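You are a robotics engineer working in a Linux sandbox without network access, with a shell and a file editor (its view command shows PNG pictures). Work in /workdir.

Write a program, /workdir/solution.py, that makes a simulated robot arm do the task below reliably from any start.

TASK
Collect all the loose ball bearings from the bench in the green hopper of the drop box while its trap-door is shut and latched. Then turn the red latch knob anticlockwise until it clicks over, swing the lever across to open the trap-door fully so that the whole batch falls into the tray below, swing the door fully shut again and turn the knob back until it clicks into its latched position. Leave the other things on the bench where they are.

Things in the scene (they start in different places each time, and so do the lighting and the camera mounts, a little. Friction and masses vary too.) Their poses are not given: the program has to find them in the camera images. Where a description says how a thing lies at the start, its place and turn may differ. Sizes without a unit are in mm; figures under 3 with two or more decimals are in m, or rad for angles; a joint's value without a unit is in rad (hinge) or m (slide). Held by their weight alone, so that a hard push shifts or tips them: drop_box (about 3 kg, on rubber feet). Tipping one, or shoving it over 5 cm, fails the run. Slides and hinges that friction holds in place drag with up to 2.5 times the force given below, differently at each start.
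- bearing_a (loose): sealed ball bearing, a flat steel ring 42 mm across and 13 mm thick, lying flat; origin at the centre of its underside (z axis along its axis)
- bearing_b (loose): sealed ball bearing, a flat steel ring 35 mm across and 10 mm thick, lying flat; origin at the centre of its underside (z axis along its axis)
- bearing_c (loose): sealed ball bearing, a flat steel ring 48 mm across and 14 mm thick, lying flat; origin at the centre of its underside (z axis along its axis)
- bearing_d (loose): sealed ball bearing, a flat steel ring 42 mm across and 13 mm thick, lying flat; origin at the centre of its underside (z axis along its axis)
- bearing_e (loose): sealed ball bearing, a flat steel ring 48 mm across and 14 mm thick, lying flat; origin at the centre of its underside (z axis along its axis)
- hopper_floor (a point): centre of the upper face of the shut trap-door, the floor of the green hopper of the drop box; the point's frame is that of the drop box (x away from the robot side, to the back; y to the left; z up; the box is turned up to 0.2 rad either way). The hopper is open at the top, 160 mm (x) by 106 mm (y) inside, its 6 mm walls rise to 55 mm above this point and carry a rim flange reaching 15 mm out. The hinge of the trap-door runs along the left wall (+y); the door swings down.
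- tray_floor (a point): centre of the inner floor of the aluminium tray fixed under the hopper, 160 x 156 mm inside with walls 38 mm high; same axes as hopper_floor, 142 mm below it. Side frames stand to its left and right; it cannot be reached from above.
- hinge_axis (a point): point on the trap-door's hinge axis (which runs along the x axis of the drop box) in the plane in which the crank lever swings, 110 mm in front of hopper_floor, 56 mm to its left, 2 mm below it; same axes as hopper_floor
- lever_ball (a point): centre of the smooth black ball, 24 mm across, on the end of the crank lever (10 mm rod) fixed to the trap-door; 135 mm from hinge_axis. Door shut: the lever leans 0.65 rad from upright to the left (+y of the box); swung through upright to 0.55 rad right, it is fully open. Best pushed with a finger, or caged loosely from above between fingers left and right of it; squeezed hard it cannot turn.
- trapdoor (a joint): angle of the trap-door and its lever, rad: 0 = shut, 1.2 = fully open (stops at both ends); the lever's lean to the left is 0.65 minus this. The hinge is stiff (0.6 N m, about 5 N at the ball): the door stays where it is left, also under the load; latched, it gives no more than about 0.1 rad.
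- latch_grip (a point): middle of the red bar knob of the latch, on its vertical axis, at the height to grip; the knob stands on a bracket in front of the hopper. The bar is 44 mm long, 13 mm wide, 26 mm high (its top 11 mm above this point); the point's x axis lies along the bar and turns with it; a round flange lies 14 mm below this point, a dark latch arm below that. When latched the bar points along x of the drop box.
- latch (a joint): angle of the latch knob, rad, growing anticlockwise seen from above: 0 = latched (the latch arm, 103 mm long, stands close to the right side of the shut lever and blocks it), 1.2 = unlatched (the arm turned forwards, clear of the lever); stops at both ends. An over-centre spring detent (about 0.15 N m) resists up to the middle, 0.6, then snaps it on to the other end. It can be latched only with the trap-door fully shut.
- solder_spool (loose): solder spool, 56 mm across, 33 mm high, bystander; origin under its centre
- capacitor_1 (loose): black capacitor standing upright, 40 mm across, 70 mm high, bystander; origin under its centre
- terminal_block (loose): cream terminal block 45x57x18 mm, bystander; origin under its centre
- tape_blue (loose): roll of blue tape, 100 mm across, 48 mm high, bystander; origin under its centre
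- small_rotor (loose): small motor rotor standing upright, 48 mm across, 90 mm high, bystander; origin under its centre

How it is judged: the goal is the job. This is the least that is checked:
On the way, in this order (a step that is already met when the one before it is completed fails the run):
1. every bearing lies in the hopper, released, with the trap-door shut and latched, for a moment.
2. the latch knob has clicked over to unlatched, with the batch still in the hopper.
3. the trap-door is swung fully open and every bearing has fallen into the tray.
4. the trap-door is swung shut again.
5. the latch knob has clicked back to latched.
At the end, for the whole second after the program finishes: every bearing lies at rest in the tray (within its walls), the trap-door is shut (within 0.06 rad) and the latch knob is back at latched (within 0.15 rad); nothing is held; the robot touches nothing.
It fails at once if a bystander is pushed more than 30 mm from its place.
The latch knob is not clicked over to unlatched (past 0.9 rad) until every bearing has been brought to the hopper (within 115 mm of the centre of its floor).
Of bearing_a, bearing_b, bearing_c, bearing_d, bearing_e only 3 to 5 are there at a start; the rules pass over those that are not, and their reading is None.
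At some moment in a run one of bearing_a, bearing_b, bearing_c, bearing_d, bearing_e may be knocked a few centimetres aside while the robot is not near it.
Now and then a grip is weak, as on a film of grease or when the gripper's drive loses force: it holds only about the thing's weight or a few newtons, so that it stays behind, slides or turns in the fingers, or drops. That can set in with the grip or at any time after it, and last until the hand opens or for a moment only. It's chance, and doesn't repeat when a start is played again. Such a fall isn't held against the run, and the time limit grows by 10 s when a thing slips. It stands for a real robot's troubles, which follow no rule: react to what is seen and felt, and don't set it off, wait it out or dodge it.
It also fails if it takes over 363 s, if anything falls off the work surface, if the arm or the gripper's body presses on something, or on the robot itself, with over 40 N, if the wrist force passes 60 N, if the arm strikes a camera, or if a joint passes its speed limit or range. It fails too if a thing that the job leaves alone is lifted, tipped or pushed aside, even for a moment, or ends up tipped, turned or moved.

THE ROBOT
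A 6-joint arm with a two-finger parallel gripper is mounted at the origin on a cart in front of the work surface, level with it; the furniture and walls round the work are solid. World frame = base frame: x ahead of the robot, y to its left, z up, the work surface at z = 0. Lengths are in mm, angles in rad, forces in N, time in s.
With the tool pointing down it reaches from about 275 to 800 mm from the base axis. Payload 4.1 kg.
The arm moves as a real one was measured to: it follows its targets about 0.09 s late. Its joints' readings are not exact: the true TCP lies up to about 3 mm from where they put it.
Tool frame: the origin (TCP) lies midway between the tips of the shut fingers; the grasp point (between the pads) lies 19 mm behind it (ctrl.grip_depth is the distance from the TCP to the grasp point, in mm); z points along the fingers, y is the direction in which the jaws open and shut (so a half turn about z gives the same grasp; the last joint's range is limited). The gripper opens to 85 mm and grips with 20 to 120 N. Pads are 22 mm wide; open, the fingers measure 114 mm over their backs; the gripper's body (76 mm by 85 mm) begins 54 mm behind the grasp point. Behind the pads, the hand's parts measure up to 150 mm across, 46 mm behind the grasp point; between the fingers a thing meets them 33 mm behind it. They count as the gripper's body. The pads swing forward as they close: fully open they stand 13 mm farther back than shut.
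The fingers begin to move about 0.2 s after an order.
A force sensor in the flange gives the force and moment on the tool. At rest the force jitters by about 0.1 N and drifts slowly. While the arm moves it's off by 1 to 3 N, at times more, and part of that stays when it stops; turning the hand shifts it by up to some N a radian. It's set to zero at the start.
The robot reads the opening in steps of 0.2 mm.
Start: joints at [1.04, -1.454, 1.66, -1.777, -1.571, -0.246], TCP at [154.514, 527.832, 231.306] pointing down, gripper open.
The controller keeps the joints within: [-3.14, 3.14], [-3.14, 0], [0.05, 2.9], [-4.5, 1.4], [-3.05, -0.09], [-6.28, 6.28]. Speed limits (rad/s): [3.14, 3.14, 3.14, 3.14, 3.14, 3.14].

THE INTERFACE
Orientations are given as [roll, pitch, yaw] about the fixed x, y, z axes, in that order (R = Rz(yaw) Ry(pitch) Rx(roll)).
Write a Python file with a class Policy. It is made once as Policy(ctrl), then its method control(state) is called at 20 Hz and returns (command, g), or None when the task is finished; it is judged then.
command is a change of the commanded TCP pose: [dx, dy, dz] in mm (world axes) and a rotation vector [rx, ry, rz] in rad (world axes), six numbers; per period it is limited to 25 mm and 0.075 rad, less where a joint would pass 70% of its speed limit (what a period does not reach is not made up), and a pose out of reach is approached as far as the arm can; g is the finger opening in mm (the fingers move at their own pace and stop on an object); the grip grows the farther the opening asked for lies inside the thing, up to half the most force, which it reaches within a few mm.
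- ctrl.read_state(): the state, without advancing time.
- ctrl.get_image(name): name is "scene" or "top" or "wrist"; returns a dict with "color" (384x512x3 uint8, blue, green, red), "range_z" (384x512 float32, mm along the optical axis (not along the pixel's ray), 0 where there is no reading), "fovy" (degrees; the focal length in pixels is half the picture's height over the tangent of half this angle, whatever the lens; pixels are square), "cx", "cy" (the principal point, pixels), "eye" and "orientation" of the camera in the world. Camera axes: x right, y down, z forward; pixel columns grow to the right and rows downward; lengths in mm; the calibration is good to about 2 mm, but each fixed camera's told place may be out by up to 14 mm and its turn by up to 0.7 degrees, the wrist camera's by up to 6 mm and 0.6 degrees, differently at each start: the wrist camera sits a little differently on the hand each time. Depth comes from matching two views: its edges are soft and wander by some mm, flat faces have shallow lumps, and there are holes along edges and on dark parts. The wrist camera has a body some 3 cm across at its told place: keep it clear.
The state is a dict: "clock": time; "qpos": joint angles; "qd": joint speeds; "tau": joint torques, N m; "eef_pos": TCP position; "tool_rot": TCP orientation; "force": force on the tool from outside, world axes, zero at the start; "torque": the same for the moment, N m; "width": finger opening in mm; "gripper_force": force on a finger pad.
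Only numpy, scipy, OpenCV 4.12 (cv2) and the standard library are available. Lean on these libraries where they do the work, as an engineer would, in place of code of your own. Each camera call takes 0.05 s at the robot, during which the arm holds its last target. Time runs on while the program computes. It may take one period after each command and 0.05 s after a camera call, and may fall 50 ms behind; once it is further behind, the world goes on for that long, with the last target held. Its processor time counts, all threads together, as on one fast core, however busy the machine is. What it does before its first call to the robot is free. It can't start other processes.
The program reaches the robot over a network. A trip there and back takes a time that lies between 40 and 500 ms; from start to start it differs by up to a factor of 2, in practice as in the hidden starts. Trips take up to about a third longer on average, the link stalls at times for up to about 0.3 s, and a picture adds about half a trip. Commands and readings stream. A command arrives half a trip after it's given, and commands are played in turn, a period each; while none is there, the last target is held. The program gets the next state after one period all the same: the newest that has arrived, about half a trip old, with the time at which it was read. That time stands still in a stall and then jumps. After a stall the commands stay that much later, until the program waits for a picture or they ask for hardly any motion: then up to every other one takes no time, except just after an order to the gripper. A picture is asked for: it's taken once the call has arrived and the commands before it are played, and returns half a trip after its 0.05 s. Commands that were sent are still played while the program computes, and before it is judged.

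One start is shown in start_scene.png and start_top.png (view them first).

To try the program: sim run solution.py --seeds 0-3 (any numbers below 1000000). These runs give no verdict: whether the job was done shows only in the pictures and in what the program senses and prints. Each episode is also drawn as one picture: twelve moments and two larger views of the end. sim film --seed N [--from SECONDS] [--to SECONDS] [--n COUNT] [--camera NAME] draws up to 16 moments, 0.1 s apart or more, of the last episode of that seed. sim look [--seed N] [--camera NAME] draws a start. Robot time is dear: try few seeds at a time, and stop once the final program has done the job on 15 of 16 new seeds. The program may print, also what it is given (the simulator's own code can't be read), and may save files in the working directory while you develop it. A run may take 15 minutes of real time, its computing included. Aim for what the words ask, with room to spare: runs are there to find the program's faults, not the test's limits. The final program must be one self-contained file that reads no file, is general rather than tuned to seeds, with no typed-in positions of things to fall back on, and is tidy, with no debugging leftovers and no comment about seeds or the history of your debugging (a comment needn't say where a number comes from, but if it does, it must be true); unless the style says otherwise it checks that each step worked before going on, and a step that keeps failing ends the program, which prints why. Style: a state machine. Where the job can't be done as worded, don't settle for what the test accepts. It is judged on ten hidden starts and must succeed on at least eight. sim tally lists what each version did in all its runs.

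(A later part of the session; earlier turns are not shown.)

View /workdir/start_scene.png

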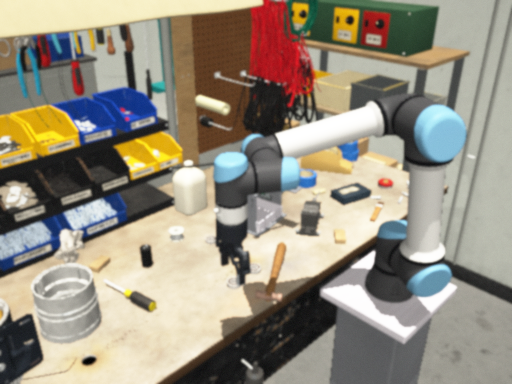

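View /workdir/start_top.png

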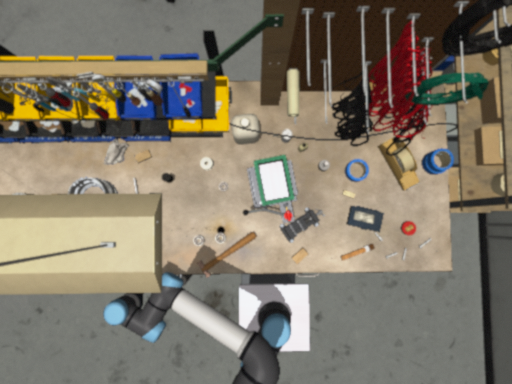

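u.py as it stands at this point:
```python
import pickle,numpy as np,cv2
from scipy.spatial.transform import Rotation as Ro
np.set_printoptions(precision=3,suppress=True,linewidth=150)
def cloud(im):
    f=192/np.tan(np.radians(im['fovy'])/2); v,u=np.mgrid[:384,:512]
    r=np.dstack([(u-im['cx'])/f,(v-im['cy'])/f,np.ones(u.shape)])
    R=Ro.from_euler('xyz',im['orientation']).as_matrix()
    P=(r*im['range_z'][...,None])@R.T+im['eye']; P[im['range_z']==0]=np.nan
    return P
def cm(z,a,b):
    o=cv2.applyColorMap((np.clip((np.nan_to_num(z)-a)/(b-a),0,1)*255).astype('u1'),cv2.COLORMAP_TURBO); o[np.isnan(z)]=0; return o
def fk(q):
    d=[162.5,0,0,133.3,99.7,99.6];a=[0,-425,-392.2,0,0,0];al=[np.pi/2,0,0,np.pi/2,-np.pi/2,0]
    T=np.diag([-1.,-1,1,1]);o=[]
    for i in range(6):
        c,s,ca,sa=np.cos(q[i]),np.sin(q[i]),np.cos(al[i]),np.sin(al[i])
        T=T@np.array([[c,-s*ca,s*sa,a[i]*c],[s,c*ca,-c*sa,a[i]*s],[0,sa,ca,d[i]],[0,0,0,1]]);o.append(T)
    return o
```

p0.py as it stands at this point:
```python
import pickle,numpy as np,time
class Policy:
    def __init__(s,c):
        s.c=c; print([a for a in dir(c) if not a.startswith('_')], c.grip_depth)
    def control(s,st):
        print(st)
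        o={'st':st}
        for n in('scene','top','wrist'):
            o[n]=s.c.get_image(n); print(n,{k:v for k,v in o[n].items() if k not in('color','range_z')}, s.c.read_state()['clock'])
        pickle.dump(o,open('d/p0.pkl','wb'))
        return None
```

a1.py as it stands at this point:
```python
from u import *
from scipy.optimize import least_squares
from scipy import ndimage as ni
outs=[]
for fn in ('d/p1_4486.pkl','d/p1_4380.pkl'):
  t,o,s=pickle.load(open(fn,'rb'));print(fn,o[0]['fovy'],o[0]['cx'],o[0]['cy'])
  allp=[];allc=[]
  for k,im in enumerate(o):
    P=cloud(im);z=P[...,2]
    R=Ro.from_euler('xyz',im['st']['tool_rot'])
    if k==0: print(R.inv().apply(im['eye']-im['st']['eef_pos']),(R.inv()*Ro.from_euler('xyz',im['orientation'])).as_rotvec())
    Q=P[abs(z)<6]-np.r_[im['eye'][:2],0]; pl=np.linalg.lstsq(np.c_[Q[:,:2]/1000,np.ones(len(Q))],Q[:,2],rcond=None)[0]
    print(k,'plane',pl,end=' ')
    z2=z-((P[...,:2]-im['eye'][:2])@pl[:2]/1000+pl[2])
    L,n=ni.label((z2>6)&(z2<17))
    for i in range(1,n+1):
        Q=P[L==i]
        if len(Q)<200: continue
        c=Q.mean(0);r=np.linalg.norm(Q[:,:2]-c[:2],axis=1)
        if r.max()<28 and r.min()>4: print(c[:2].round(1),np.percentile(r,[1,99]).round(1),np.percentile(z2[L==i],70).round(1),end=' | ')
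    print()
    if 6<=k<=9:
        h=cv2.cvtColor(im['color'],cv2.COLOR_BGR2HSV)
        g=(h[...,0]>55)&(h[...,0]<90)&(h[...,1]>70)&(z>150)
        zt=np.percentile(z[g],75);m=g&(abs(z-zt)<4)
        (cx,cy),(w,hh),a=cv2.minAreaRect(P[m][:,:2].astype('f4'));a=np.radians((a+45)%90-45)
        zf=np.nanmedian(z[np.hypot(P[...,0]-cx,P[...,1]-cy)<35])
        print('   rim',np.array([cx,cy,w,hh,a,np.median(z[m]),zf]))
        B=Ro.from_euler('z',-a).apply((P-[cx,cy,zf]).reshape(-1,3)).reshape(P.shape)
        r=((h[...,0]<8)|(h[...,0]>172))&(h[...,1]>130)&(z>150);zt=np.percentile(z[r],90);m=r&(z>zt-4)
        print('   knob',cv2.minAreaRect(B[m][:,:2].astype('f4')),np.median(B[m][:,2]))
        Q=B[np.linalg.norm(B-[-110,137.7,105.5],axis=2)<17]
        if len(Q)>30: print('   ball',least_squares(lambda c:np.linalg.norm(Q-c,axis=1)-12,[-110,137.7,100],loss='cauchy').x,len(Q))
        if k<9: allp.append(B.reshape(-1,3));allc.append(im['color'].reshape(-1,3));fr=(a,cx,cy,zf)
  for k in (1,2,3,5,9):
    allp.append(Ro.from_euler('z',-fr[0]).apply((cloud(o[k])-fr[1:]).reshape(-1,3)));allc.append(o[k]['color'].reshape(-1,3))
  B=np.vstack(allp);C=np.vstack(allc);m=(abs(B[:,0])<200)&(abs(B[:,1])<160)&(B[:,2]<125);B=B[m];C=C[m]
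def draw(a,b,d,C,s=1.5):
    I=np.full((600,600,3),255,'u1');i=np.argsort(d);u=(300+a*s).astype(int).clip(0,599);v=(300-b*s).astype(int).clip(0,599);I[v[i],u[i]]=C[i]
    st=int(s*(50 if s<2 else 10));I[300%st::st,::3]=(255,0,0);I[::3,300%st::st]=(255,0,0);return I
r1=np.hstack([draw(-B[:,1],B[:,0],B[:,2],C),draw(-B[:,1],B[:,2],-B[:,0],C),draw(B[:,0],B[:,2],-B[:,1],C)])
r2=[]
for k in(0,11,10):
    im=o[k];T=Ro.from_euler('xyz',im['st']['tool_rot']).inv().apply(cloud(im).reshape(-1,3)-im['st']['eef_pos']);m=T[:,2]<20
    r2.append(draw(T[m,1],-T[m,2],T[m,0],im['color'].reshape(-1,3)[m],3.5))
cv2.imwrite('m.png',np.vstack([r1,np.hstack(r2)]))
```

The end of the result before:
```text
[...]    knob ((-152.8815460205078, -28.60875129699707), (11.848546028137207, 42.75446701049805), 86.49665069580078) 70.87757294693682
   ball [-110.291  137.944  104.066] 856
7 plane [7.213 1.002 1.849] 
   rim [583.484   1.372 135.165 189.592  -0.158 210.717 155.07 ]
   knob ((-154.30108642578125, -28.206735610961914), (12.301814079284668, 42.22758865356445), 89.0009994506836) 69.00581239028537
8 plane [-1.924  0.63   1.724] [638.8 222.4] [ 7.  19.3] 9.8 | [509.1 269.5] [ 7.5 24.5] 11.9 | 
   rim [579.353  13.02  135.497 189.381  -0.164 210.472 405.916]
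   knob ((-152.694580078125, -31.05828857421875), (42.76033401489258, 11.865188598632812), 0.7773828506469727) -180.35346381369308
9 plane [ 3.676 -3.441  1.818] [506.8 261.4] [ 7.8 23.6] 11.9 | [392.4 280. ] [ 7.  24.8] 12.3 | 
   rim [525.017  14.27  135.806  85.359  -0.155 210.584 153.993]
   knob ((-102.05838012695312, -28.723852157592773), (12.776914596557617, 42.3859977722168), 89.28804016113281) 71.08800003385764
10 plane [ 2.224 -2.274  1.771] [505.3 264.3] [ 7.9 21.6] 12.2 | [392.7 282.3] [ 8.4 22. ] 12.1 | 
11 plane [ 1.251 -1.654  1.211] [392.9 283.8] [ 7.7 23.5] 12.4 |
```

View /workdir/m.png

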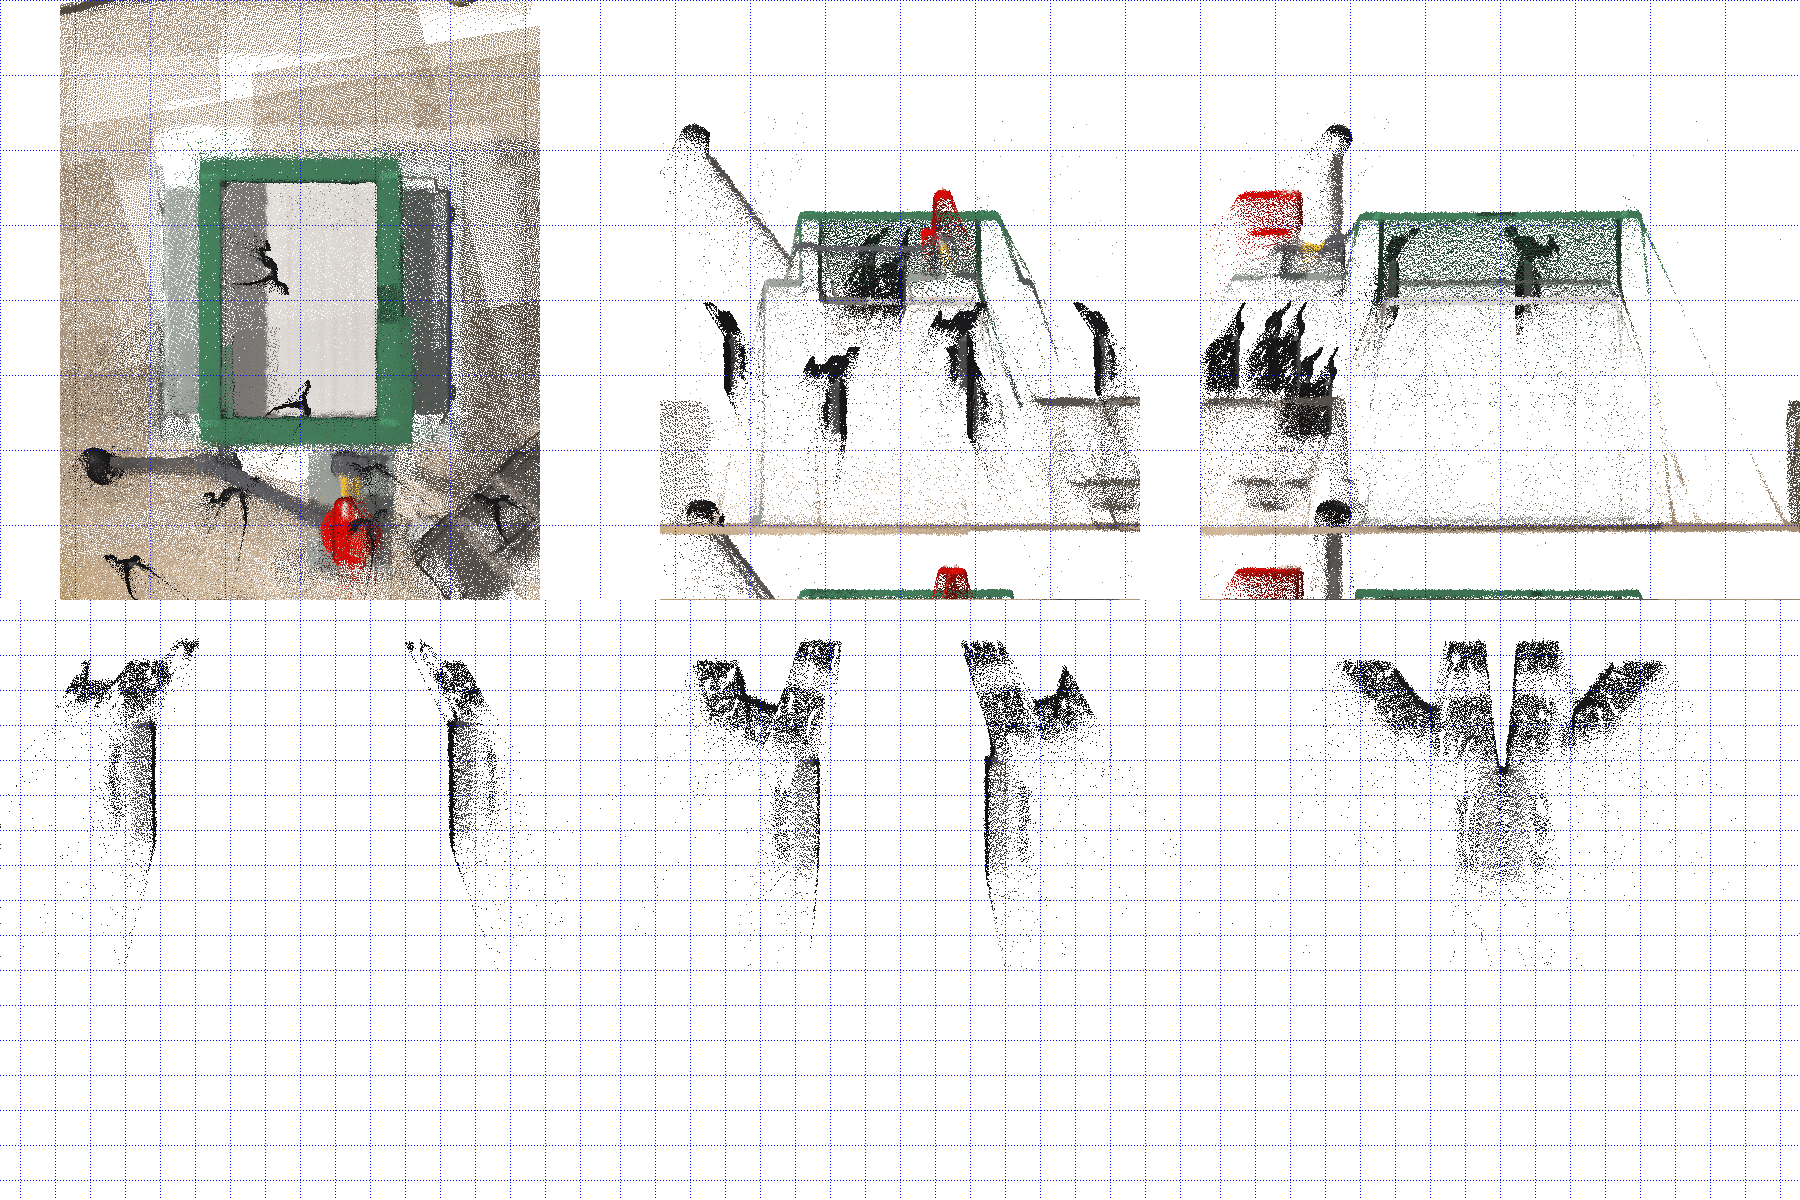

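```bash
cd /workdir; cat > solution.py <<'E'
"""Collect the ball bearings in the drop box's hopper and dump them into its tray.

The program is a state machine (see Policy). Each state is a generator that yields one
motion command per control period and returns the next state.

Lengths are in mm, angles in rad, forces in N. Heights count from the bench. A hand pose is
[x, y, z, yaw, tilt]: the tool points down, tilted about the direction in which its jaws move.
"""
from collections import Counter
from dataclasses import dataclass
from enum import Enum, auto
from itertools import product
from typing import Optional

import cv2
import numpy as np
from scipy import ndimage
from scipy.optimize import least_squares
from scipy.spatial import cKDTree
from scipy.spatial.transform import Rotation

# Bearings: diameter -> thickness.
BEARING_SIZES = {35.0: 10.0, 42.0: 13.0, 48.0: 14.0}
MIN_BEARINGS = 3

# Drop box, in its own frame: origin on the bench under the centre of the hopper.
FLOOR_Z = 154.0
RIM_Z = FLOOR_Z + 55.0
TRAY_RIM_Z = FLOOR_Z - 142.0 + 38.0
HOPPER_HALF = np.array([80.0, 53.0])
RIM_HALF = HOPPER_HALF + 15.0
HINGE = np.array([-110.0, 56.0, FLOOR_Z - 2.0])
LEVER_LENGTH = 135.0
LEVER_LEAN = 0.65
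BALL_RADIUS = 12.0
DOOR_SHUT, DOOR_OPEN = 0.0, 1.2
KNOB_TOP = np.array([-153.0, -30.0, FLOOR_Z + 71.0])
KNOB_WIDTH = 13.0
LATCHED, UNLATCHED = 0.0, 1.2

# Arm (UR5e proportions) and hand.
SHOULDER_Z, UPPER_ARM, FOREARM = 162.5, 425.0, 392.2
WRIST_SIDE, WRIST_LINK, WRIST_TO_TCP = 133.3, 99.7, 272.9
FULL_OPENING = 85.0
HAND_RANGE = 180.0          # what the wrist camera sees nearer than this is the hand itself

# Motion.
PERIOD = 0.05
FAST, SLOW = 380.0, 70.0    # peak speeds, mm/s
TURN_SPEED = 1.3            # rad/s
ACCELERATION = 1500.0       # mm/s^2
TRAVEL_Z = 310.0            # clears the lever ball
VIEW_Z = 355.0
BUMP_FORCE = 25.0
TOUCH_FORCE = 2.5

# Job.
CLOSE_LOOK = 65.0           # height above the grasp from which a bearing is measured again
JAW_PLAY = 18.0             # opening beyond a bearing's diameter on the way down
TIP_GAP = 1.8               # finger tips above the bench in a grasp
CAGE_OPENING = 33.0
CAGE_DEPTH = 7.5            # finger tips below the centre of the ball, just clear of the rod
DOOR_TOLERANCE = 0.025
LATCH_TOLERANCE = 0.09
MAX_TRIES = 5

UP = np.array([0.0, 0.0, 1.0])


class GiveUp(Exception):
    """The job cannot go on; the message says why."""


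# ------------------------------------------------------------------------------ geometry

def make_pose(position, yaw, tilt=0.0):
    return np.array([*position, yaw, tilt], dtype=float)


def at_height(pose, z):
    return make_pose([pose[0], pose[1], z], pose[3], pose[4])


def tool_rotation(pose):
    return Rotation.from_euler("xyz", [np.pi, pose[4], pose[3]])


def heading(yaw):
    return np.array([np.cos(yaw), np.sin(yaw), 0.0])


def wrap(angle, period=2 * np.pi):
    return (angle + period / 2) % period - period / 2


def tip_setback(opening):
    """How far the finger tips stand behind the TCP: the pads swing on 57 mm links."""
    return 56.9 - np.sqrt(57.15 ** 2 - (opening / 2 - 5.2) ** 2)


def bounding_rectangle(points):
    """Centre, length, width and direction of the points' outline seen from above."""
    centre, (a, b), degrees = cv2.minAreaRect(points[:, :2].astype(np.float32))
    direction = np.radians(degrees) + (np.pi / 2 if b > a else 0.0)
    return np.array(centre), max(a, b), min(a, b), wrap(direction, np.pi)


def thin_out(points, cell):
    """Keep one point in each cubic cell."""
    keys = np.floor(points / cell).astype(np.int64) @ np.array([1 << 40, 1 << 20, 1])
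    return points[np.unique(keys, return_index=True)[1]]


def block_points(low, high, step=6.0):
    axes = [np.linspace(a, b, int((b - a) / step) + 2) for a, b in zip(low, high)]
    return np.stack(np.meshgrid(*axes), axis=-1).reshape(-1, 3)


def ball_centre(door):
    """The lever ball in the box frame at a given angle of the trap-door."""
    lean = LEVER_LEAN - door
    return HINGE + LEVER_LENGTH * np.array([0.0, np.sin(lean), np.cos(lean)])


@dataclass
class Box:
    origin: np.ndarray
    yaw: float

    def to_world(self, points):
        return Rotation.from_euler("z", self.yaw).apply(points) + self.origin

    def to_local(self, points):
        return Rotation.from_euler("z", -self.yaw).apply(points - self.origin)

    def pose(self, point, turn=0.0):
        return make_pose(self.to_world(point), self.yaw + turn)

    def solid(self):
        """Points that fill the shut box, with the parts that cameras see poorly."""
        ball = ball_centre(DOOR_SHUT)
        return self.to_world(np.vstack([
            block_points([*-RIM_HALF, 0], [*RIM_HALF, RIM_Z]),
            block_points([-78, -93, 0], [78, 93, FLOOR_Z + 12]),                # side frames
            block_points(KNOB_TOP - [26, 26, 65], KNOB_TOP + [55, 26, 0]),      # latch
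            block_points(ball - 10, ball + 10),
            np.linspace(HINGE, ball, 30)]))


@dataclass(eq=False)
class Bearing:
    centre: np.ndarray
    diameter: float
    level_axis: Optional[float] = None      # direction of its level diameter, if it is not flat


# ---------------------------------------------------------------------------- perception

class View:
    """A picture as a coloured point cloud in the world frame."""

    def __init__(self, image, max_step):
        depth = image["range_z"]
        rows, cols = np.indices(depth.shape)
        focal = depth.shape[0] / 2 / np.tan(np.radians(image["fovy"]) / 2)
        local = np.dstack([(cols - image["cx"]) / focal * depth,
                           (rows - image["cy"]) / focal * depth, depth])
        self.eye = np.asarray(image["eye"], dtype=float)
        turn = Rotation.from_euler("xyz", image["orientation"]).as_matrix()
        self.points = local @ turn.T + self.eye
        self.hsv = cv2.cvtColor(image["color"], cv2.COLOR_BGR2HSV)
        # Soft edges put points in mid-air: drop those where the depth changes steeply.
        kernel = np.ones((3, 3), np.uint8)
        step = cv2.dilate(depth, kernel) - cv2.erode(np.where(depth > 0, depth, np.inf), kernel)
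        hand = ndimage.binary_dilation((depth > 0) & (depth < HAND_RANGE), iterations=5)
        self.valid = (depth > 0) & (step < max_step) & ~hand

    def level(self, tool_axis):
        """Correct the camera's tilt and distance so that the bench comes to lie at z = 0."""
        sample = self.points[self.valid][::11] - self.eye * [1, 1, 0]
        design = np.column_stack([sample[:, :2], np.ones(len(sample))])
        plane = np.zeros(3)
        for band in (14.0, 5.0, 2.5, 1.5):
            bench = np.abs(sample[:, 2] - design @ plane) < band
            if bench.sum() < 500:
                return
            plane = np.linalg.lstsq(design[bench], sample[bench, 2], rcond=None)[0]
        turn = Rotation.from_rotvec([-plane[1], plane[0], 0.0]).as_matrix()
        shift = -plane[2] * tool_axis / tool_axis[2]
        self.points = (self.points - self.eye) @ turn.T + self.eye + shift

    def between(self, low, high):
        return self.valid & (self.points[..., 2] > low) & (self.points[..., 2] < high)

    def coloured(self, hue, spread, saturation):
        return ((np.abs(wrap(self.hsv[..., 0] - float(hue), 180)) < spread)
                & (self.hsv[..., 1] > saturation))

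    def green(self):
        return self.coloured(72, 22, 60)

    def red(self):
        return self.coloured(0, 10, 110)

    def select(self, mask):
        """The points under a mask, without its stray specks."""
        return self.points[ndimage.binary_opening(mask, np.ones((2, 2)))]


def clusters(points, cell):
    """Split points into groups that hang together seen from above, the largest first."""
    if len(points) == 0:
        return []
    cells = ((points[:, :2] - points[:, :2].min(axis=0)) / cell).astype(int)
    grid = np.zeros(cells.max(axis=0) + 1, bool)
    grid[tuple(cells.T)] = True
    labels, count = ndimage.label(grid, np.ones((3, 3)))
    labels = labels[tuple(cells.T)]
    return sorted((points[labels == k + 1] for k in range(count)), key=len, reverse=True)


def find_rim(view, band):
    """The box as given by its green rim and the misfit of the rim's size, or (None, inf)."""
    best, best_misfit = None, np.inf
    for group in clusters(view.select(view.green() & view.between(RIM_Z - band, RIM_Z + band)), 20):
        centre, length, width, yaw = bounding_rectangle(group)
        misfit = np.abs([length, width] - 2 * RIM_HALF).max()
        if len(group) > 50 and misfit < best_misfit:
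            best, best_misfit = Box(np.append(centre, 0.0), wrap(yaw, np.pi / 2)), misfit
    return best, best_misfit


def find_knob(view, box):
    """The middle of the knob's top face (world) and the latch angle, or None."""
    points = view.select(view.red() & view.between(KNOB_TOP[2] - 6, KNOB_TOP[2] + 6))
    points = points[np.linalg.norm(points - box.to_world(KNOB_TOP), axis=1) < 45]
    if len(points) < 100:
        return None
    centre, length, width, direction = bounding_rectangle(points)
    if abs(length - 44) > 7 or abs(width - KNOB_WIDTH) > 6:
        return None
    middle = (LATCHED + UNLATCHED) / 2
    return np.append(centre, KNOB_TOP[2]), middle + wrap(direction - box.yaw - middle, np.pi)


def find_ball(view, box):
    """The centre of the lever ball (box frame) and the angle of the trap-door, or None."""
    points = box.to_local(view.points[view.between(KNOB_TOP[2] + 15, TRAVEL_Z)])
    arm = points - HINGE
    points = points[(np.abs(arm[:, 0]) < 25)
                    & (np.abs(np.hypot(arm[:, 1], arm[:, 2]) - LEVER_LENGTH - 6) < 14)]
    if len(points) < 60:
        return None
    centre = least_squares(lambda c: np.linalg.norm(points - c, axis=1) - BALL_RADIUS,
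                           np.median(points, axis=0) - 9 * UP, loss="cauchy").x
    arm = centre - HINGE
    return centre, LEVER_LEAN - np.arctan2(arm[1], arm[2])


def find_flat_bearings(view):
    """Bearings lying flat on the bench: rings of the right size in the height map."""
    cell, reach = 1.5, 21
    points = view.points[view.valid]
    points = points[np.abs(points[:, :2] - view.eye[:2]).max(axis=1) < 420]
    if len(points) == 0:
        return []
    corner = points[:, :2].min(axis=0)
    cells = np.rint((points[:, :2] - corner) / cell).astype(int)
    height = np.full(cells.max(axis=0) + 1, -np.inf, np.float32)
    np.maximum.at(height, tuple(cells.T), points[:, 2].astype(np.float32))
    seen = np.isfinite(height)
    radius = cell * np.hypot(*np.mgrid[-reach:reach + 1, -reach:reach + 1])

    def share(mask, inner, outer, min_seen):
        """Round each cell, the share of the seen part of an annulus that the mask covers."""
        kernel = ((radius >= inner) & (radius <= outer)).astype(np.float32)
        hits, known = (cv2.filter2D(m.astype(np.float32), -1, kernel / kernel.sum(),
                                    borderType=cv2.BORDER_CONSTANT) for m in (mask & seen, seen))
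        return hits / np.maximum(known, min_seen)

    found = []
    for diameter, thickness in BEARING_SIZES.items():
        r = diameter / 2
        low = height < thickness / 2
        face = share(~low & (height < thickness + 3), 0.5 * r, r, 0.7)
        bore = share(low, 0, 0.33 * r, 0.2)
        around = share(low, r, r + 4, 0.4)
        score = np.where((face > 0.8) & (bore > 0.35) & (around > 0.55),
                         face + around + 0.3 * bore, 0)
        for peak in np.argwhere((score > 0) & (score == ndimage.maximum_filter(score, 15))):
            centre = np.append(corner + cell * peak, thickness / 2)
            found.append((score[tuple(peak)], Bearing(centre, diameter)))
    return distinct(bearing for _, bearing in sorted(found, key=lambda f: -f[0]))


def find_fallen_bearings(points, scenery):
    """Bearings in any attitude: lumps of the right size that are not part of the scenery."""
    new = points[np.isinf(cKDTree(scenery).query(points, distance_upper_bound=6.0)[0])]
    found = []
    for group in clusters(new, 4):
        centre, length, width, direction = bounding_rectangle(group)
        diameter = min(BEARING_SIZES, key=lambda d: abs(d - length))
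        if len(group) < 150 or abs(length - diameter) > 7 or width < 7:
            continue
        thickness = BEARING_SIZES[diameter]
        slant = np.arctan2(thickness, diameter) + np.arccos(
            min(width / np.hypot(diameter, thickness), 1.0))
        if width > 0.7 * length:
            normal = np.linalg.eigh(np.cov(group.T))[1][:, 0]
            slant = np.arccos(abs(normal[2]))
            direction = np.arctan2(normal[0], -normal[1]) if slant > 0.2 else None
        rise = (diameter * np.sin(slant) + thickness * abs(np.cos(slant))) / 2
        z = max(np.percentile(group[:, 2], 98) - rise, thickness / 2)
        found.append(Bearing(np.append(centre, z), diameter, direction))
    return found


def distinct(bearings):
    """Keep the first sighting of each bearing."""
    kept = []
    for bearing in bearings:
        if all(np.linalg.norm(bearing.centre - other.centre) > 22 for other in kept):
            kept.append(bearing)
    return kept


def without(points, bearings):
    for bearing in bearings:
        points = points[np.linalg.norm(points - bearing.centre, axis=1) > bearing.diameter / 2 + 7]
    return points


def hopper_contents(view, box):
    """What is seen within the hopper's walls, as points in the box frame."""
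    points = box.to_local(view.select(view.between(0, RIM_Z)))
    return points[(np.abs(points[:, :2]) < HOPPER_HALF - 6).all(axis=1)]


def load_volume(contents):
    """The volume (mm^3) of what lies on the shut trap-door."""
    cell = 3.0
    column = np.floor(contents[:, :2] / cell) @ [1000, 1]
    heights = ndimage.mean(contents[:, 2] - FLOOR_Z, column, np.unique(column))
    return heights[heights > 5].sum() * cell ** 2


# ------------------------------------------------------------------------------ planning

def hand_spheres(opening):
    """Spheres [x, y, z, radius] in the tool frame that cover the hand with a margin."""
    half, back = opening / 2, tip_setback(opening)
    finger = [(half + 4, back + 5, 7), (half + 7, back + 16, 10), (half + 7, back + 28, 11),
              (half + 13, back + 45, 18), (half + 15, 68, 23), (42, 95, 28)]
    spheres = [(7 * a, b * y, -z, r) for (y, z, r), a, b in product(finger, (-1, 1), (-1, 1))]
    spheres += [(0, 0, -z, 52) for z in range(105, 300, 24)]
    spheres += [(72, -8, -142, 32), (50, -4, -160, 32)]                         # camera
    return np.array(spheres, dtype=float)


def robot_spheres(pose, hand):
    """World spheres that cover hand, wrist and forearm, or None if the pose is out of reach."""
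    turn = tool_rotation(pose).as_matrix()
    wrist3 = pose[:3] - WRIST_TO_TCP * turn[:, 2]
    distance = np.hypot(wrist3[0], wrist3[1])
    if distance < 290:
        return None
    pan = np.arctan2(wrist3[1], wrist3[0]) - np.arcsin(WRIST_SIDE / distance)
    ahead, left = heading(pan), heading(pan + np.pi / 2)
    link = np.cross(turn[:, 2], left)
    link /= np.linalg.norm(link)
    wrist2 = wrist3 - WRIST_LINK * link
    wrist1 = wrist2 - WRIST_SIDE * left
    out, up = wrist1 @ ahead, wrist1[2] - SHOULDER_Z
    span = np.hypot(out, up)
    if not 200 < span < UPPER_ARM + FOREARM - 20:
        return None
    lift = np.arctan2(up, out) + np.arccos(
        (UPPER_ARM ** 2 + span ** 2 - FOREARM ** 2) / (2 * UPPER_ARM * span))
    elbow = SHOULDER_Z * UP + UPPER_ARM * (np.cos(lift) * ahead + np.sin(lift) * UP)
    arm = np.vstack([np.linspace(wrist3, wrist2 - 20 * link, 5),
                     np.linspace(wrist2, wrist1 - 20 * left, 6), np.linspace(wrist1, elbow, 12)])
    return (np.vstack([hand[:, :3] @ turn.T + pose[:3], arm]),
            np.append(hand[:, 3], np.full(len(arm), 56.0)))


def clearance(poses, hand, obstacles, floor=-np.inf):
    """Least gap (capped at 12 mm) between robot and obstacles; stops early below the floor."""
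    least = 12.0
    for pose in poses:
        spheres = robot_spheres(pose, hand)
        if spheres is None:
            return -np.inf
        centres, radii = spheres
        least = min(least, (obstacles.query(centres, distance_upper_bound=70.0)[0] - radii).min())
        if least < floor:
            break
    return least


def grasp_pose(bearing, yaw, tilt):
    """The pose in which the lower ends of the pads close on the bearing's diameter."""
    pose = make_pose(bearing.centre, yaw, tilt)
    axis = tool_rotation(pose).apply(UP)
    corner_drop = 11.0 * abs(np.sin(tilt))
    pose[2] = max(bearing.centre[2] - 8.0, TIP_GAP + corner_drop)
    # Tilted pads reach lowest at one corner: bring that corner nearer to the diameter.
    pose[:3] += tip_setback(bearing.diameter) * axis - 8.0 * np.sin(tilt) * heading(yaw)
    return pose


@dataclass
class Pick:
    bearing: Bearing
    grasp: np.ndarray
    way_out: np.ndarray         # displacement per mm of height gained

    def above(self, height):
        return self.grasp + make_pose(height * self.way_out, 0.0)

    def hover(self):
        return self.above(TRAVEL_Z - self.grasp[2])


def plan_pick(bearing, points, box):
    """The most upright grasp that leaves the whole arm room on its way in and out, or None."""
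    obstacles = cKDTree(without(points, [bearing]))
    hand = hand_spheres(bearing.diameter + JAW_PLAY)
    if bearing.level_axis is None:
        yaws = box.yaw + np.arange(-12, 12) * np.pi / 12
    else:
        yaws = wrap(bearing.level_axis + np.add.outer([-np.pi / 2, np.pi / 2], [-0.2, 0, 0.2]))
    best, best_score = None, -np.inf
    for tilt, yaw in product((0, 0.15, -0.15, 0.3, -0.3, 0.45, -0.45, 0.6, -0.6), yaws.ravel()):
        cost = 18 * abs(tilt) + abs(abs(yaw - box.yaw) - np.pi / 2)
        grasp = grasp_pose(bearing, yaw, tilt)
        axis = tool_rotation(grasp).apply(UP)
        away = np.sign(box.to_local(bearing.centre)[1]) * heading(box.yaw + np.pi / 2)
        for way_out in (UP, axis / axis[2], UP + 0.25 * away):
            needed = max(best_score + cost, -2.0)
            if needed >= 12.0:
                break
            pick = Pick(bearing, grasp, way_out)
            over_hopper = box.pose([0, 0, TRAVEL_Z], drop_turn(yaw, box))
            path = np.vstack([np.linspace(grasp, pick.hover(), 16),
                              np.linspace(pick.hover(), over_hopper, 4)[1:-1]])
            gap = clearance(path, hand, obstacles, needed)
            if gap > needed:
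                best, best_score = pick, gap - cost
    return best


def drop_turn(yaw, box):
    """The nearer of the two turns from the box's x axis that put the jaws along the hopper."""
    return np.copysign(np.pi / 2, yaw - box.yaw)


def plan_drop(diameter, contents):
    """The emptiest place in the hopper: x and y in the box frame, and the pile's height there."""
    radius = diameter / 2
    side = HOPPER_HALF[1] - radius - 6

    def pile(place):
        under = contents[np.linalg.norm(contents[:, :2] - place, axis=1) < radius, 2]
        return np.percentile(under, 85) - FLOOR_Z if len(under) else 0.0

    places = [(30, -side), (-30, -side), (30, side), (-30, side)]
    free = [place for place in places if pile(place) < 5]
    return free[0] if free else min([(0, 0)] + places, key=lambda place: pile(place) // 18)


# -------------------------------------------------------------------------------- motion

class Arm:
    """Motion primitives. They are generators of commands and track the commanded pose."""

    def __init__(self, ctrl):
        self.ctrl = ctrl
        self.state = ctrl.read_state()
        self.opening = FULL_OPENING
        self.bench_z = 0.0                  # height of the bench by the joints' readings
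        self.camera_shift = np.zeros(3)     # true minus told place of the wrist camera, tool frame
        self.pose = make_pose(self.state["eef_pos"], self.state["tool_rot"][2])

    def measured_pose(self):
        _, tilt, yaw = self.state["tool_rot"]
        return make_pose(self.state["eef_pos"] - self.bench_z * UP,
                         self.pose[3] + wrap(yaw - self.pose[3]), tilt)

    def force(self):
        return np.array(self.state["force"])

    def step(self, pose):
        turn = tool_rotation(pose) * tool_rotation(self.pose).inv()
        command = np.append(pose[:3] - self.pose[:3], turn.as_rotvec())
        self.pose = pose
        return command

    def hold(self, seconds):
        for _ in range(round(seconds / PERIOD)):
            yield np.zeros(6)

    def follow(self, path, seconds, max_force=np.inf):
        """Ease along path(0..1). Returns False if a rise in force cut the motion short."""
        unloaded = self.force()
        for t in np.linspace(0, 1, int(seconds / PERIOD) + 2)[1:]:
            if np.linalg.norm(self.force() - unloaded) > max_force:
                return False
            yield self.step(path(t * t * (3 - 2 * t)))
        return True

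    def move(self, goal, speed=FAST, turn_speed=TURN_SPEED, max_force=np.inf):
        start, change = self.pose, goal - self.pose
        distance, angle = np.linalg.norm(change[:3]), np.linalg.norm(change[3:])
        seconds = max(1.5 * distance / speed, 1.5 * angle / turn_speed,
                      np.sqrt(6 * (distance + WRIST_TO_TCP * abs(change[4])) / ACCELERATION))
        return (yield from self.follow(lambda s: start + s * change, seconds, max_force))

    def travel(self, goal):
        """Move to a pose above everything on the bench, rising first if need be."""
        if self.pose[2] < TRAVEL_Z - 1:
            yield from self.move(at_height(self.pose, TRAVEL_Z))
        yield from self.move(goal)

    def settle(self):
        """Wait until the readings show the arm at rest at the commanded pose."""
        deadline = self.state["clock"] + 2.0
        while self.state["clock"] < deadline:
            error = np.abs(self.measured_pose() - self.pose)
            if error[:3].max() < 0.3 and np.abs(self.state["qd"]).max() < 0.01:
                return
            yield np.zeros(6)

    def set_jaws(self, opening):
        """Order an opening and wait until the fingers reach it or stop on something."""
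        self.opening = opening
        start = last = self.state["width"]
        since = self.state["clock"]
        deadline = since + 2.5
        while self.state["clock"] < deadline and abs(self.state["width"] - opening) > 0.8:
            yield np.zeros(6)
            if abs(self.state["width"] - last) > 0.3:
                last, since = self.state["width"], self.state["clock"]
            elif abs(last - start) > 2 and self.state["clock"] - since > 0.25:
                return

    def catch_up(self):
        """Let all commands play out, so that the state is fresh. Returns a wrist picture."""
        yield from self.hold(0.25)
        image = self.ctrl.get_image("wrist")
        self.state = self.ctrl.read_state()
        return image

    def look(self):
        """A corrected wrist view, taken at rest and clear of any contact."""
        view = View((yield from self.catch_up()), max_step=14.0)
        lost = np.linalg.norm(self.measured_pose()[:3] - self.pose[:3]) > 1.0
        if lost or np.abs(self.measured_pose()[3:] - self.pose[3:]).max() > 0.005:
            yield from self.settle()
            self.pose = self.measured_pose()    # the controller does not make up clipped steps
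        turn = tool_rotation(self.pose)
        view.level(turn.apply(UP))
        view.points += turn.apply(self.camera_shift) * [1, 1, 0]
        return view

    def touch_bench(self):
        """Feel for the bench in small steps and zero the height on it. Returns success."""
        tilt = self.pose[4]
        contact_z = 11.0 * abs(np.sin(tilt)) - tip_setback(self.opening) * np.cos(tilt)
        yield from self.move(at_height(self.pose, contact_z + 4.5), SLOW)
        yield from self.catch_up()
        unloaded = self.force()[2]
        while self.pose[2] > contact_z - 5.0:
            yield self.step(at_height(self.pose, self.pose[2] - 0.7))
            yield from self.catch_up()
            if self.force()[2] - unloaded > TOUCH_FORCE:
                self.bench_z += self.pose[2] + 0.4 - contact_z
                self.pose = at_height(self.pose, contact_z - 0.4)
                return True
        return False


# ------------------------------------------------------------------------- state machine

class State(Enum):
    FIND_BOX = auto()
    CALIBRATE = auto()
    SURVEY = auto()
    APPROACH = auto()
    GRASP = auto()
    DELIVER = auto()
    CHECK_HOPPER = auto()
    UNLATCH = auto()
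    OPEN_DOOR = auto()
    CHECK_EMPTY = auto()
    SHUT_DOOR = auto()
    LATCH = auto()
    DONE = auto()


class Policy:
    def __init__(self, ctrl):
        cv2.setNumThreads(1)
        self.ctrl = ctrl
        self.arm = Arm(ctrl)
        self.box = None
        self.furniture = None       # points on tall things round the bench
        self.scenery = None         # points on all but the bearings, from the first survey
        self.obstacles = None       # points on everything, from the latest survey
        self.bearings = []          # seen and not yet collected
        self.expected = MIN_BEARINGS
        self.collected = 0
        self.contents = None        # points seen inside the hopper
        self.pick = None
        self.released = False       # the latest bearing was still held when let go in the hopper
        self.bench_touched = False
        self.setbacks = Counter()
        self.machine = self.run()

    def control(self, state):
        if state["clock"] >= self.arm.state["clock"]:
            self.arm.state = state
        command = next(self.machine, None)
        return None if command is None else (command, self.arm.opening)

    def run(self):
        handlers = {
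            State.FIND_BOX: self.find_box, State.CALIBRATE: self.calibrate,
            State.SURVEY: self.survey, State.APPROACH: self.approach, State.GRASP: self.grasp,
            State.DELIVER: self.deliver, State.CHECK_HOPPER: self.check_hopper,
            State.UNLATCH: self.unlatch, State.OPEN_DOOR: self.open_door,
            State.CHECK_EMPTY: self.check_empty, State.SHUT_DOOR: self.shut_door,
            State.LATCH: self.latch}
        state = State.FIND_BOX
        try:
            while state is not State.DONE:
                state = yield from handlers[state]()
            self.report(f"done: {self.collected} bearings dumped, door shut and latched")
        except GiveUp as reason:
            self.report(f"giving up in {state.name}: {reason}")
        yield from self.arm.settle()

    def report(self, text):
        print(f"[{self.arm.state['clock']:5.1f} s] {text}")

    def setback(self, what):
        """Note a failed step; one that keeps failing ends the program."""
        self.report(what)
        self.setbacks[what] += 1
        if self.setbacks[what] >= MAX_TRIES:
            raise GiveUp(f"{what} ({MAX_TRIES} times)")

    def look_from(self, pose):
        yield from self.arm.travel(at_height(self.arm.pose, max(self.arm.pose[2], TRAVEL_Z)))
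        self.arm.opening = FULL_OPENING
        yield from self.arm.move(pose)
        yield from self.arm.set_jaws(FULL_OPENING)
        return (yield from self.arm.look())

    def look_at_hopper(self, turn):
        """A view of the whole rim, with the hand turned from the box's x axis."""
        return (yield from self.look_from(self.box.pose([0, -20 * np.sin(turn), VIEW_Z], turn)))

    def measure_box(self):
        """Centre the wrist camera on the hopper and update the box's pose. Returns the view."""
        while True:
            view = yield from self.look_at_hopper(0.0)
            box, misfit = find_rim(view, band=4.0)
            self.box = box or self.box
            if misfit < 5:
                return view
            self.setback("the hopper's rim is not seen whole")

    # Finding things.

    def find_box(self):
        """Find the box roughly, and the furniture, with the fixed cameras."""
        top, scene = (View(self.ctrl.get_image(name), max_step=80.0) for name in ("top", "scene"))
        self.box, misfit = find_rim(top, band=40.0)
        if misfit > 45:
            self.setback("the top camera shows no green hopper")
            yield from self.arm.hold(0.5)
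            return State.FIND_BOX
        tall = np.vstack([view.select(view.between(120, 900)) for view in (top, scene)])
        beyond_robot = (tall[:, 0] > 320) & (np.linalg.norm(tall[:, :2], axis=1) < 1200)
        off_box = np.linalg.norm(self.box.to_local(tall)[:, :2] - [-50, 20], axis=1) > 220
        self.furniture = thin_out(tall[beyond_robot & off_box], 12.0)
        yield from self.measure_box()
        return State.CALIBRATE

    def calibrate(self):
        """Seen with the hand turned both ways, the rim shifts by twice the camera's offset."""
        self.arm.camera_shift = np.zeros(3)
        sightings = []
        for turn in (np.pi / 2, -np.pi / 2):
            view = yield from self.look_at_hopper(turn)
            box, misfit = find_rim(view, band=4.0)
            if misfit > 5:
                self.setback("the hopper's rim is not seen whole from the side")
                yield from self.measure_box()
                return State.CALIBRATE
            sightings.append(box)
        first, last = sightings
        self.contents = hopper_contents(view, last)
        self.box = Box((first.origin + last.origin) / 2, (first.yaw + last.yaw) / 2)
        self.arm.camera_shift = tool_rotation(self.arm.pose).inv().apply(
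            self.box.origin - last.origin)
        self.report(f"box at {self.box.origin[:2].round()}, turned {self.box.yaw:.2f}; "
                    f"camera offset {self.arm.camera_shift[:2].round(1)}")
        return State.SURVEY

    def survey(self):
        """Look over the bench all round the box for bearings and obstacles."""
        stations = [(590, -300), (400, -300), (400, 0), (400, 320), (580, 320)]
        if self.arm.pose[1] > self.box.origin[1] + 50:
            stations.reverse()
        sightings, clouds = [], []
        for x, side in stations:
            place = np.array([x, self.box.origin[1] + side])
            place *= min(1.0, 740 / np.linalg.norm(place))
            view = yield from self.look_from(make_pose([*place, VIEW_Z], 0.0))
            sightings += [(np.linalg.norm(b.centre[:2] - view.eye[:2]), b)
                          for b in find_flat_bearings(view)]
            clouds.append(view.select(view.between(5, TRAVEL_Z)))
        points = np.vstack(clouds)
        self.bearings = distinct(b for _, b in sorted(sightings, key=lambda s: s[0]))
        self.obstacles = np.vstack([thin_out(points, 3.0), self.furniture, self.box.solid()])
        others = without(points, self.bearings)
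        if self.scenery is None:
            self.scenery = thin_out(others, 2.0)
        elif self.collected + len(self.bearings) < self.expected:
            outside = (np.abs(self.box.to_local(others)[:, :2]) > HOPPER_HALF - 15).any(axis=1)
            self.bearings += find_fallen_bearings(others[outside], self.scenery)[
                :self.expected - self.collected - len(self.bearings)]
        self.expected = max(self.expected, self.collected + len(self.bearings))
        self.report(f"{self.collected} in the hopper; on the bench: " + (", ".join(
            f"{b.diameter:.0f} mm at {b.centre.round()}" for b in self.bearings) or "none"))
        if self.bearings:
            return State.APPROACH
        if self.collected < self.expected:
            self.setback("a bearing is missing")
            return State.SURVEY
        return State.UNLATCH

    # Collecting the bearings.

    def approach(self):
        """Bring the hand above a bearing and measure it again from close by."""
        self.bearings.sort(key=lambda b: np.linalg.norm(b.centre - self.arm.pose[:3]))
        plans = (plan_pick(bearing, self.obstacles, self.box) for bearing in self.bearings)
        self.pick = pick = next(filter(None, plans), None)
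        if pick is None:
            self.setback("no bearing can be reached without a collision")
            return State.SURVEY
        bearing = pick.bearing
        self.bearings.remove(bearing)
        yield from self.arm.travel(pick.hover())
        yield from self.arm.move(pick.above(CLOSE_LOOK))
        view = yield from self.arm.look()
        if bearing.level_axis is None and bearing.centre[2] <= BEARING_SIZES[bearing.diameter] / 2:
            bearing = next((b for b in find_flat_bearings(view)
                            if np.linalg.norm(b.centre - bearing.centre) < 8), None)
        if bearing is not None:
            pick.bearing, pick.grasp = bearing, grasp_pose(bearing, *pick.grasp[3:])
            nearby = cKDTree(without(view.select(view.between(5, 60)), [bearing]))
            if clearance([pick.grasp], hand_spheres(bearing.diameter + JAW_PLAY), nearby) > -5:
                return State.GRASP
        self.setback("the bearings have moved since the survey")
        yield from self.arm.move(pick.hover())
        return State.SURVEY

    def grasp(self):
        """Close on the bearing and lift it."""
        arm, pick = self.arm, self.pick
        diameter = pick.bearing.diameter
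        arm.opening = diameter + JAW_PLAY
        yield from arm.hold(0.3)
        arrived = yield from arm.move(pick.above(3.0), SLOW, max_force=BUMP_FORCE)
        if arrived and not self.bench_touched:
            arrived = self.bench_touched = yield from arm.touch_bench()
        if arrived:
            yield from arm.move(pick.grasp, SLOW)
            yield from arm.set_jaws(diameter - 16)
        gripped = arrived and self.holding()
        if not gripped:
            yield from arm.set_jaws(diameter + JAW_PLAY)
        yield from arm.move(pick.hover())
        if gripped and self.holding():
            return State.DELIVER
        self.setback("the bearing slipped out on lifting" if gripped else "the grasp missed")
        return State.SURVEY

    def holding(self):
        return abs(self.arm.state["width"] - self.pick.bearing.diameter) < 9

    def deliver(self):
        """Carry the bearing to a free place in the hopper and let go just above the pile."""
        arm, pick = self.arm, self.pick
        diameter, tilt = pick.bearing.diameter, pick.grasp[4]
        pile_top = np.percentile(self.contents[:, 2], 99.5)
        z = max(FLOOR_Z + 16, pile_top + 4 + diameter / 2 * abs(np.sin(tilt)))
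        drop = self.box.pose([*plan_drop(diameter, self.contents), z],
                             drop_turn(pick.grasp[3], self.box))
        in_hand = tool_rotation(pick.grasp).inv().apply(pick.bearing.centre - pick.grasp[:3])
        drop[:2] -= tool_rotation(drop).apply(in_hand)[:2]
        yield from arm.move(at_height(drop, TRAVEL_Z))
        self.released = False
        if self.holding():
            yield from arm.move(at_height(drop, RIM_Z + 20))
            while not (yield from arm.move(drop, SLOW, max_force=BUMP_FORCE / 2)):
                yield from arm.move(at_height(arm.pose, RIM_Z + 30))
                self.setback("bumped on the way into the hopper")
                drop[:3] = self.box.to_world([0, 0, drop[2] + 10])
                yield from arm.move(at_height(drop, RIM_Z + 30))
            self.released = self.holding()
            yield from arm.set_jaws(arm.state["width"] + 7)
        return State.CHECK_HOPPER

    def check_hopper(self):
        """The load in the hopper must have grown by about a bearing."""
        view = yield from self.look_at_hopper(drop_turn(self.arm.pose[3], self.box))
        before, self.contents = self.contents, hopper_contents(view, self.box)
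        growth = load_volume(self.contents) - load_volume(before)
        diameter = self.pick.bearing.diameter
        if growth < 0.25 * diameter ** 2 * BEARING_SIZES[diameter] and not self.released:
            self.setback("the bearing was lost on the way to the hopper")
            return State.SURVEY
        self.collected += 1
        self.setbacks.clear()
        self.report(f"bearing {self.collected} is in the hopper (load +{growth / 1000:.0f} cm^3)")
        return State.APPROACH if self.bearings else State.SURVEY

    # Working the drop box.

    def unlatch(self):
        yield from self.turn_knob(UNLATCHED)
        return State.OPEN_DOOR

    def open_door(self):
        yield from self.measure_box()
        yield from self.swing_door(DOOR_SHUT, DOOR_OPEN, seconds=8.0)
        return State.CHECK_EMPTY

    def check_empty(self):
        """Through the open hopper nothing may show above the tray but the hanging door."""
        view = yield from self.measure_box()
        points = hopper_contents(view, self.box)
        off_door = (points - HINGE) @ [0, -np.sin(DOOR_OPEN), np.cos(DOOR_OPEN)] > 10
        if np.sum(off_door & (points[:, 2] > TRAY_RIM_Z + 30)) < 150:
            self.report("the batch has fallen into the tray")
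            return State.SHUT_DOOR
        self.setback("a bearing is stuck above the tray")
        yield from self.swing_door(DOOR_OPEN, DOOR_OPEN / 2, seconds=2.0)
        yield from self.swing_door(DOOR_OPEN / 2, DOOR_OPEN, seconds=2.0)
        return State.CHECK_EMPTY

    def shut_door(self):
        yield from self.swing_door(DOOR_OPEN, DOOR_SHUT, seconds=5.0)
        return State.LATCH

    def latch(self):
        yield from self.turn_knob(LATCHED)
        return State.DONE

    def turn_knob(self, goal):
        """Grip and turn the latch knob until it is seen to rest at the goal."""
        arm = self.arm
        turn, tried = LATCHED + UNLATCHED - goal, False
        while True:
            view = yield from self.look_from(self.box.pose([*KNOB_TOP[:2], TRAVEL_Z], turn))
            knob = find_knob(view, self.box)
            if knob is None:
                self.setback("the latch knob is not seen")
                yield from self.measure_box()
                continue
            top, angle = knob
            if abs(angle - goal) < LATCH_TOLERANCE:
                self.report(f"latch at {angle:.2f} rad")
                return
            if tried:
                self.setback(f"the latch knob did not click over to {goal} rad")
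            grip = make_pose(top - 20 * UP, self.box.yaw + angle)
            arm.opening = KNOB_WIDTH + 22
            yield from arm.move(at_height(grip, top[2] + 15))
            yield from arm.set_jaws(arm.opening)
            if (yield from arm.move(grip, SLOW, max_force=BUMP_FORCE)):
                yield from arm.set_jaws(KNOB_WIDTH - 4)
                # The hand stops short of the end stop; the detent spring does the rest.
                turn = goal - np.copysign(0.05, goal - angle)
                yield from arm.move(make_pose(grip[:3], self.box.yaw + turn), turn_speed=0.7,
                                    max_force=1.5 * BUMP_FORCE)
                yield from arm.hold(0.2)
                yield from arm.set_jaws(KNOB_WIDTH + 35)
            tried = True

    def swing_door(self, start, goal, seconds):
        """Cage the ball and lead it along its arc until the door is seen to rest at the goal."""
        angle, tries = start, 0
        while True:
            view = yield from self.look_from(self.box.pose([*ball_centre(angle)[:2], VIEW_Z]))
            ball = find_ball(view, self.box)
            if ball is None:
                self.setback("the lever ball is not seen")
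                angle = DOOR_OPEN / 2
                continue
            centre, angle = ball
            if abs(angle - goal) < DOOR_TOLERANCE:
                self.report(f"trap-door at {angle:.3f} rad")
                return
            if tries:
                self.setback(f"the trap-door did not reach {goal} rad")
            tries += 1
            yield from self.lead_ball(centre, angle, goal, seconds, overrun=0.008 * tries)
            angle = goal

    def lead_ball(self, centre, start, goal, seconds, overrun):
        arm = self.arm
        sense = np.sign(goal - start)
        play = CAGE_OPENING / 2 - BALL_RADIUS
        offset = centre - ball_centre(start) - CAGE_DEPTH * UP
        sweep = goal + sense * overrun - start

        def cage(angle, lead):
            return self.box.pose(ball_centre(angle) + offset - [0, sense * lead, 0])

        arm.opening = CAGE_OPENING
        yield from arm.move(at_height(cage(start, 0), TRAVEL_Z))
        yield from arm.set_jaws(CAGE_OPENING)
        if (yield from arm.move(cage(start, 0), SLOW, max_force=BUMP_FORCE)):
            yield from arm.move(cage(start, play), SLOW / 4)
            yield from arm.follow(lambda s: cage(start + s * sweep, play),
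                                  max(seconds * abs(sweep) / DOOR_OPEN, 1.0), BUMP_FORCE)
            yield from arm.hold(0.3)
            relief = make_pose(sense * play * heading(self.box.yaw + np.pi / 2), 0.0)
            yield from arm.move(arm.pose + relief, SLOW)
E
cat > mk.py <<'E'
# builds dbg.py = solution + recording (+ optional extra patch file)
import sys
s=open('solution.py').read()+'''
import pickle
_P=Policy
class _C:
    def __init__(s,c): s.c=c; s.ims=[]; s.read_state=c.read_state
    def get_image(s,n):
        im=s.c.get_image(n); s.ims.append(dict(im,name=n,st=s.c.read_state(),pose=s.p.arm.pose.copy(),shift=s.p.arm.camera_shift.copy(),box=s.p.box and (s.p.box.origin,s.p.box.yaw),where=s.p.w)); return im
class Policy(_P):
    def __init__(s,c):
        s.cc=_C(c); s.cc.p=s; s.log=[]; s.w=''; s.lp=None; super().__init__(s.cc)
    def control(s,st):
        try: r=super().control(st)
        except Exception:
            import traceback; print(traceback.format_exc()); r=None
        g=s.machine;w=[]
        while g is not None: w.append(g.__name__); g=g.gi_yieldfrom
        s.w='/'.join(w[1:])
        if s.w.startswith('deliver') and s.lp is not s.pick:
            s.lp=s.pick; print('      pick',s.pick.grasp.round(2).tolist(),s.pick.way_out.round(2),s.pick.bearing.diameter,round(st['width'],1),round(st['gripper_force']))
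        s.log.append((st,s.arm.pose.copy(),s.arm.opening,s.w))
        if r is None:
            n='d/r_%d.pkl'%round(s.cc.ims[0]['eye'][0]*100); print(n,'bench_z',round(s.arm.bench_z,2),'trip',round(s.cc.ims[1]['st']['clock']-s.cc.ims[0]['st']['clock'],2))
            pk={}
            for a,_,_,w in s.log: k=w.split('/')[0]; pk[k]=max(pk.get(k,0),round(float(np.linalg.norm(a['force']))))
            print(pk)
            pickle.dump((s.cc.ims,s.log),open(n,'wb'))
        return r
'''
if len(sys.argv)>1: s+=open(sys.argv[1]).read()
open('dbg.py','w').write(s)
E
cat > a2.py <<'E'
from u import *
from solution import *
import time
for fn in ('d/p1_4486.pkl','d/p1_4380.pkl'):
  t,o,s=pickle.load(open(fn,'rb'))
  top,scene=View(t,80),View(s,80);print(find_rim(top,40))
  cl=[];bs=[]
  for k,im in enumerate(o):
    t0=time.process_time();v=View(im,14);v.level(-UP);t1=time.process_time();b=find_flat_bearings(v);t2=time.process_time()
    print(k,round(t1-t0,2),round(t2-t1,2),[(x.centre[:2].round(1).tolist(),x.diameter) for x in b])
    if k<6: cl.append(v.select(v.between(5,310)));bs+=b
    if 6<=k<=9:
        if k<9: box,m=find_rim(v,4)
        kn=find_knob(v,box)
        print('   ',box,m,kn and (box.to_local(kn[0]),kn[1]),find_ball(v,box),load_volume(hopper_contents(v,box)))
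  tall = np.vstack([view.select(view.between(120, 900)) for view in (top, scene)])
  f=thin_out(tall[(tall[:,0]>320)&(np.linalg.norm(tall[:, :2], axis=1) < 1200)&(np.linalg.norm(box.to_local(tall)[:, :2] - [-50, 20], axis=1) > 220)],12)
  print('odd',f[(f[:,0]<700)&(f[:,2]<750)&(abs(f[:,1])<600)][::3].round())
  pts=np.vstack([thin_out(np.vstack(cl),3),box.solid(),f])
  for b in distinct(bs):
    t0=time.process_time();p=plan_pick(b,pts,box);print(p,time.process_time()-t0, p and clearance(np.linspace(p.grasp,p.hover(),30),hand_spheres(b.diameter+18),cKDTree(without(pts,[b]))))
E
OMP_NUM_THREADS=1 python3 a2.py
```

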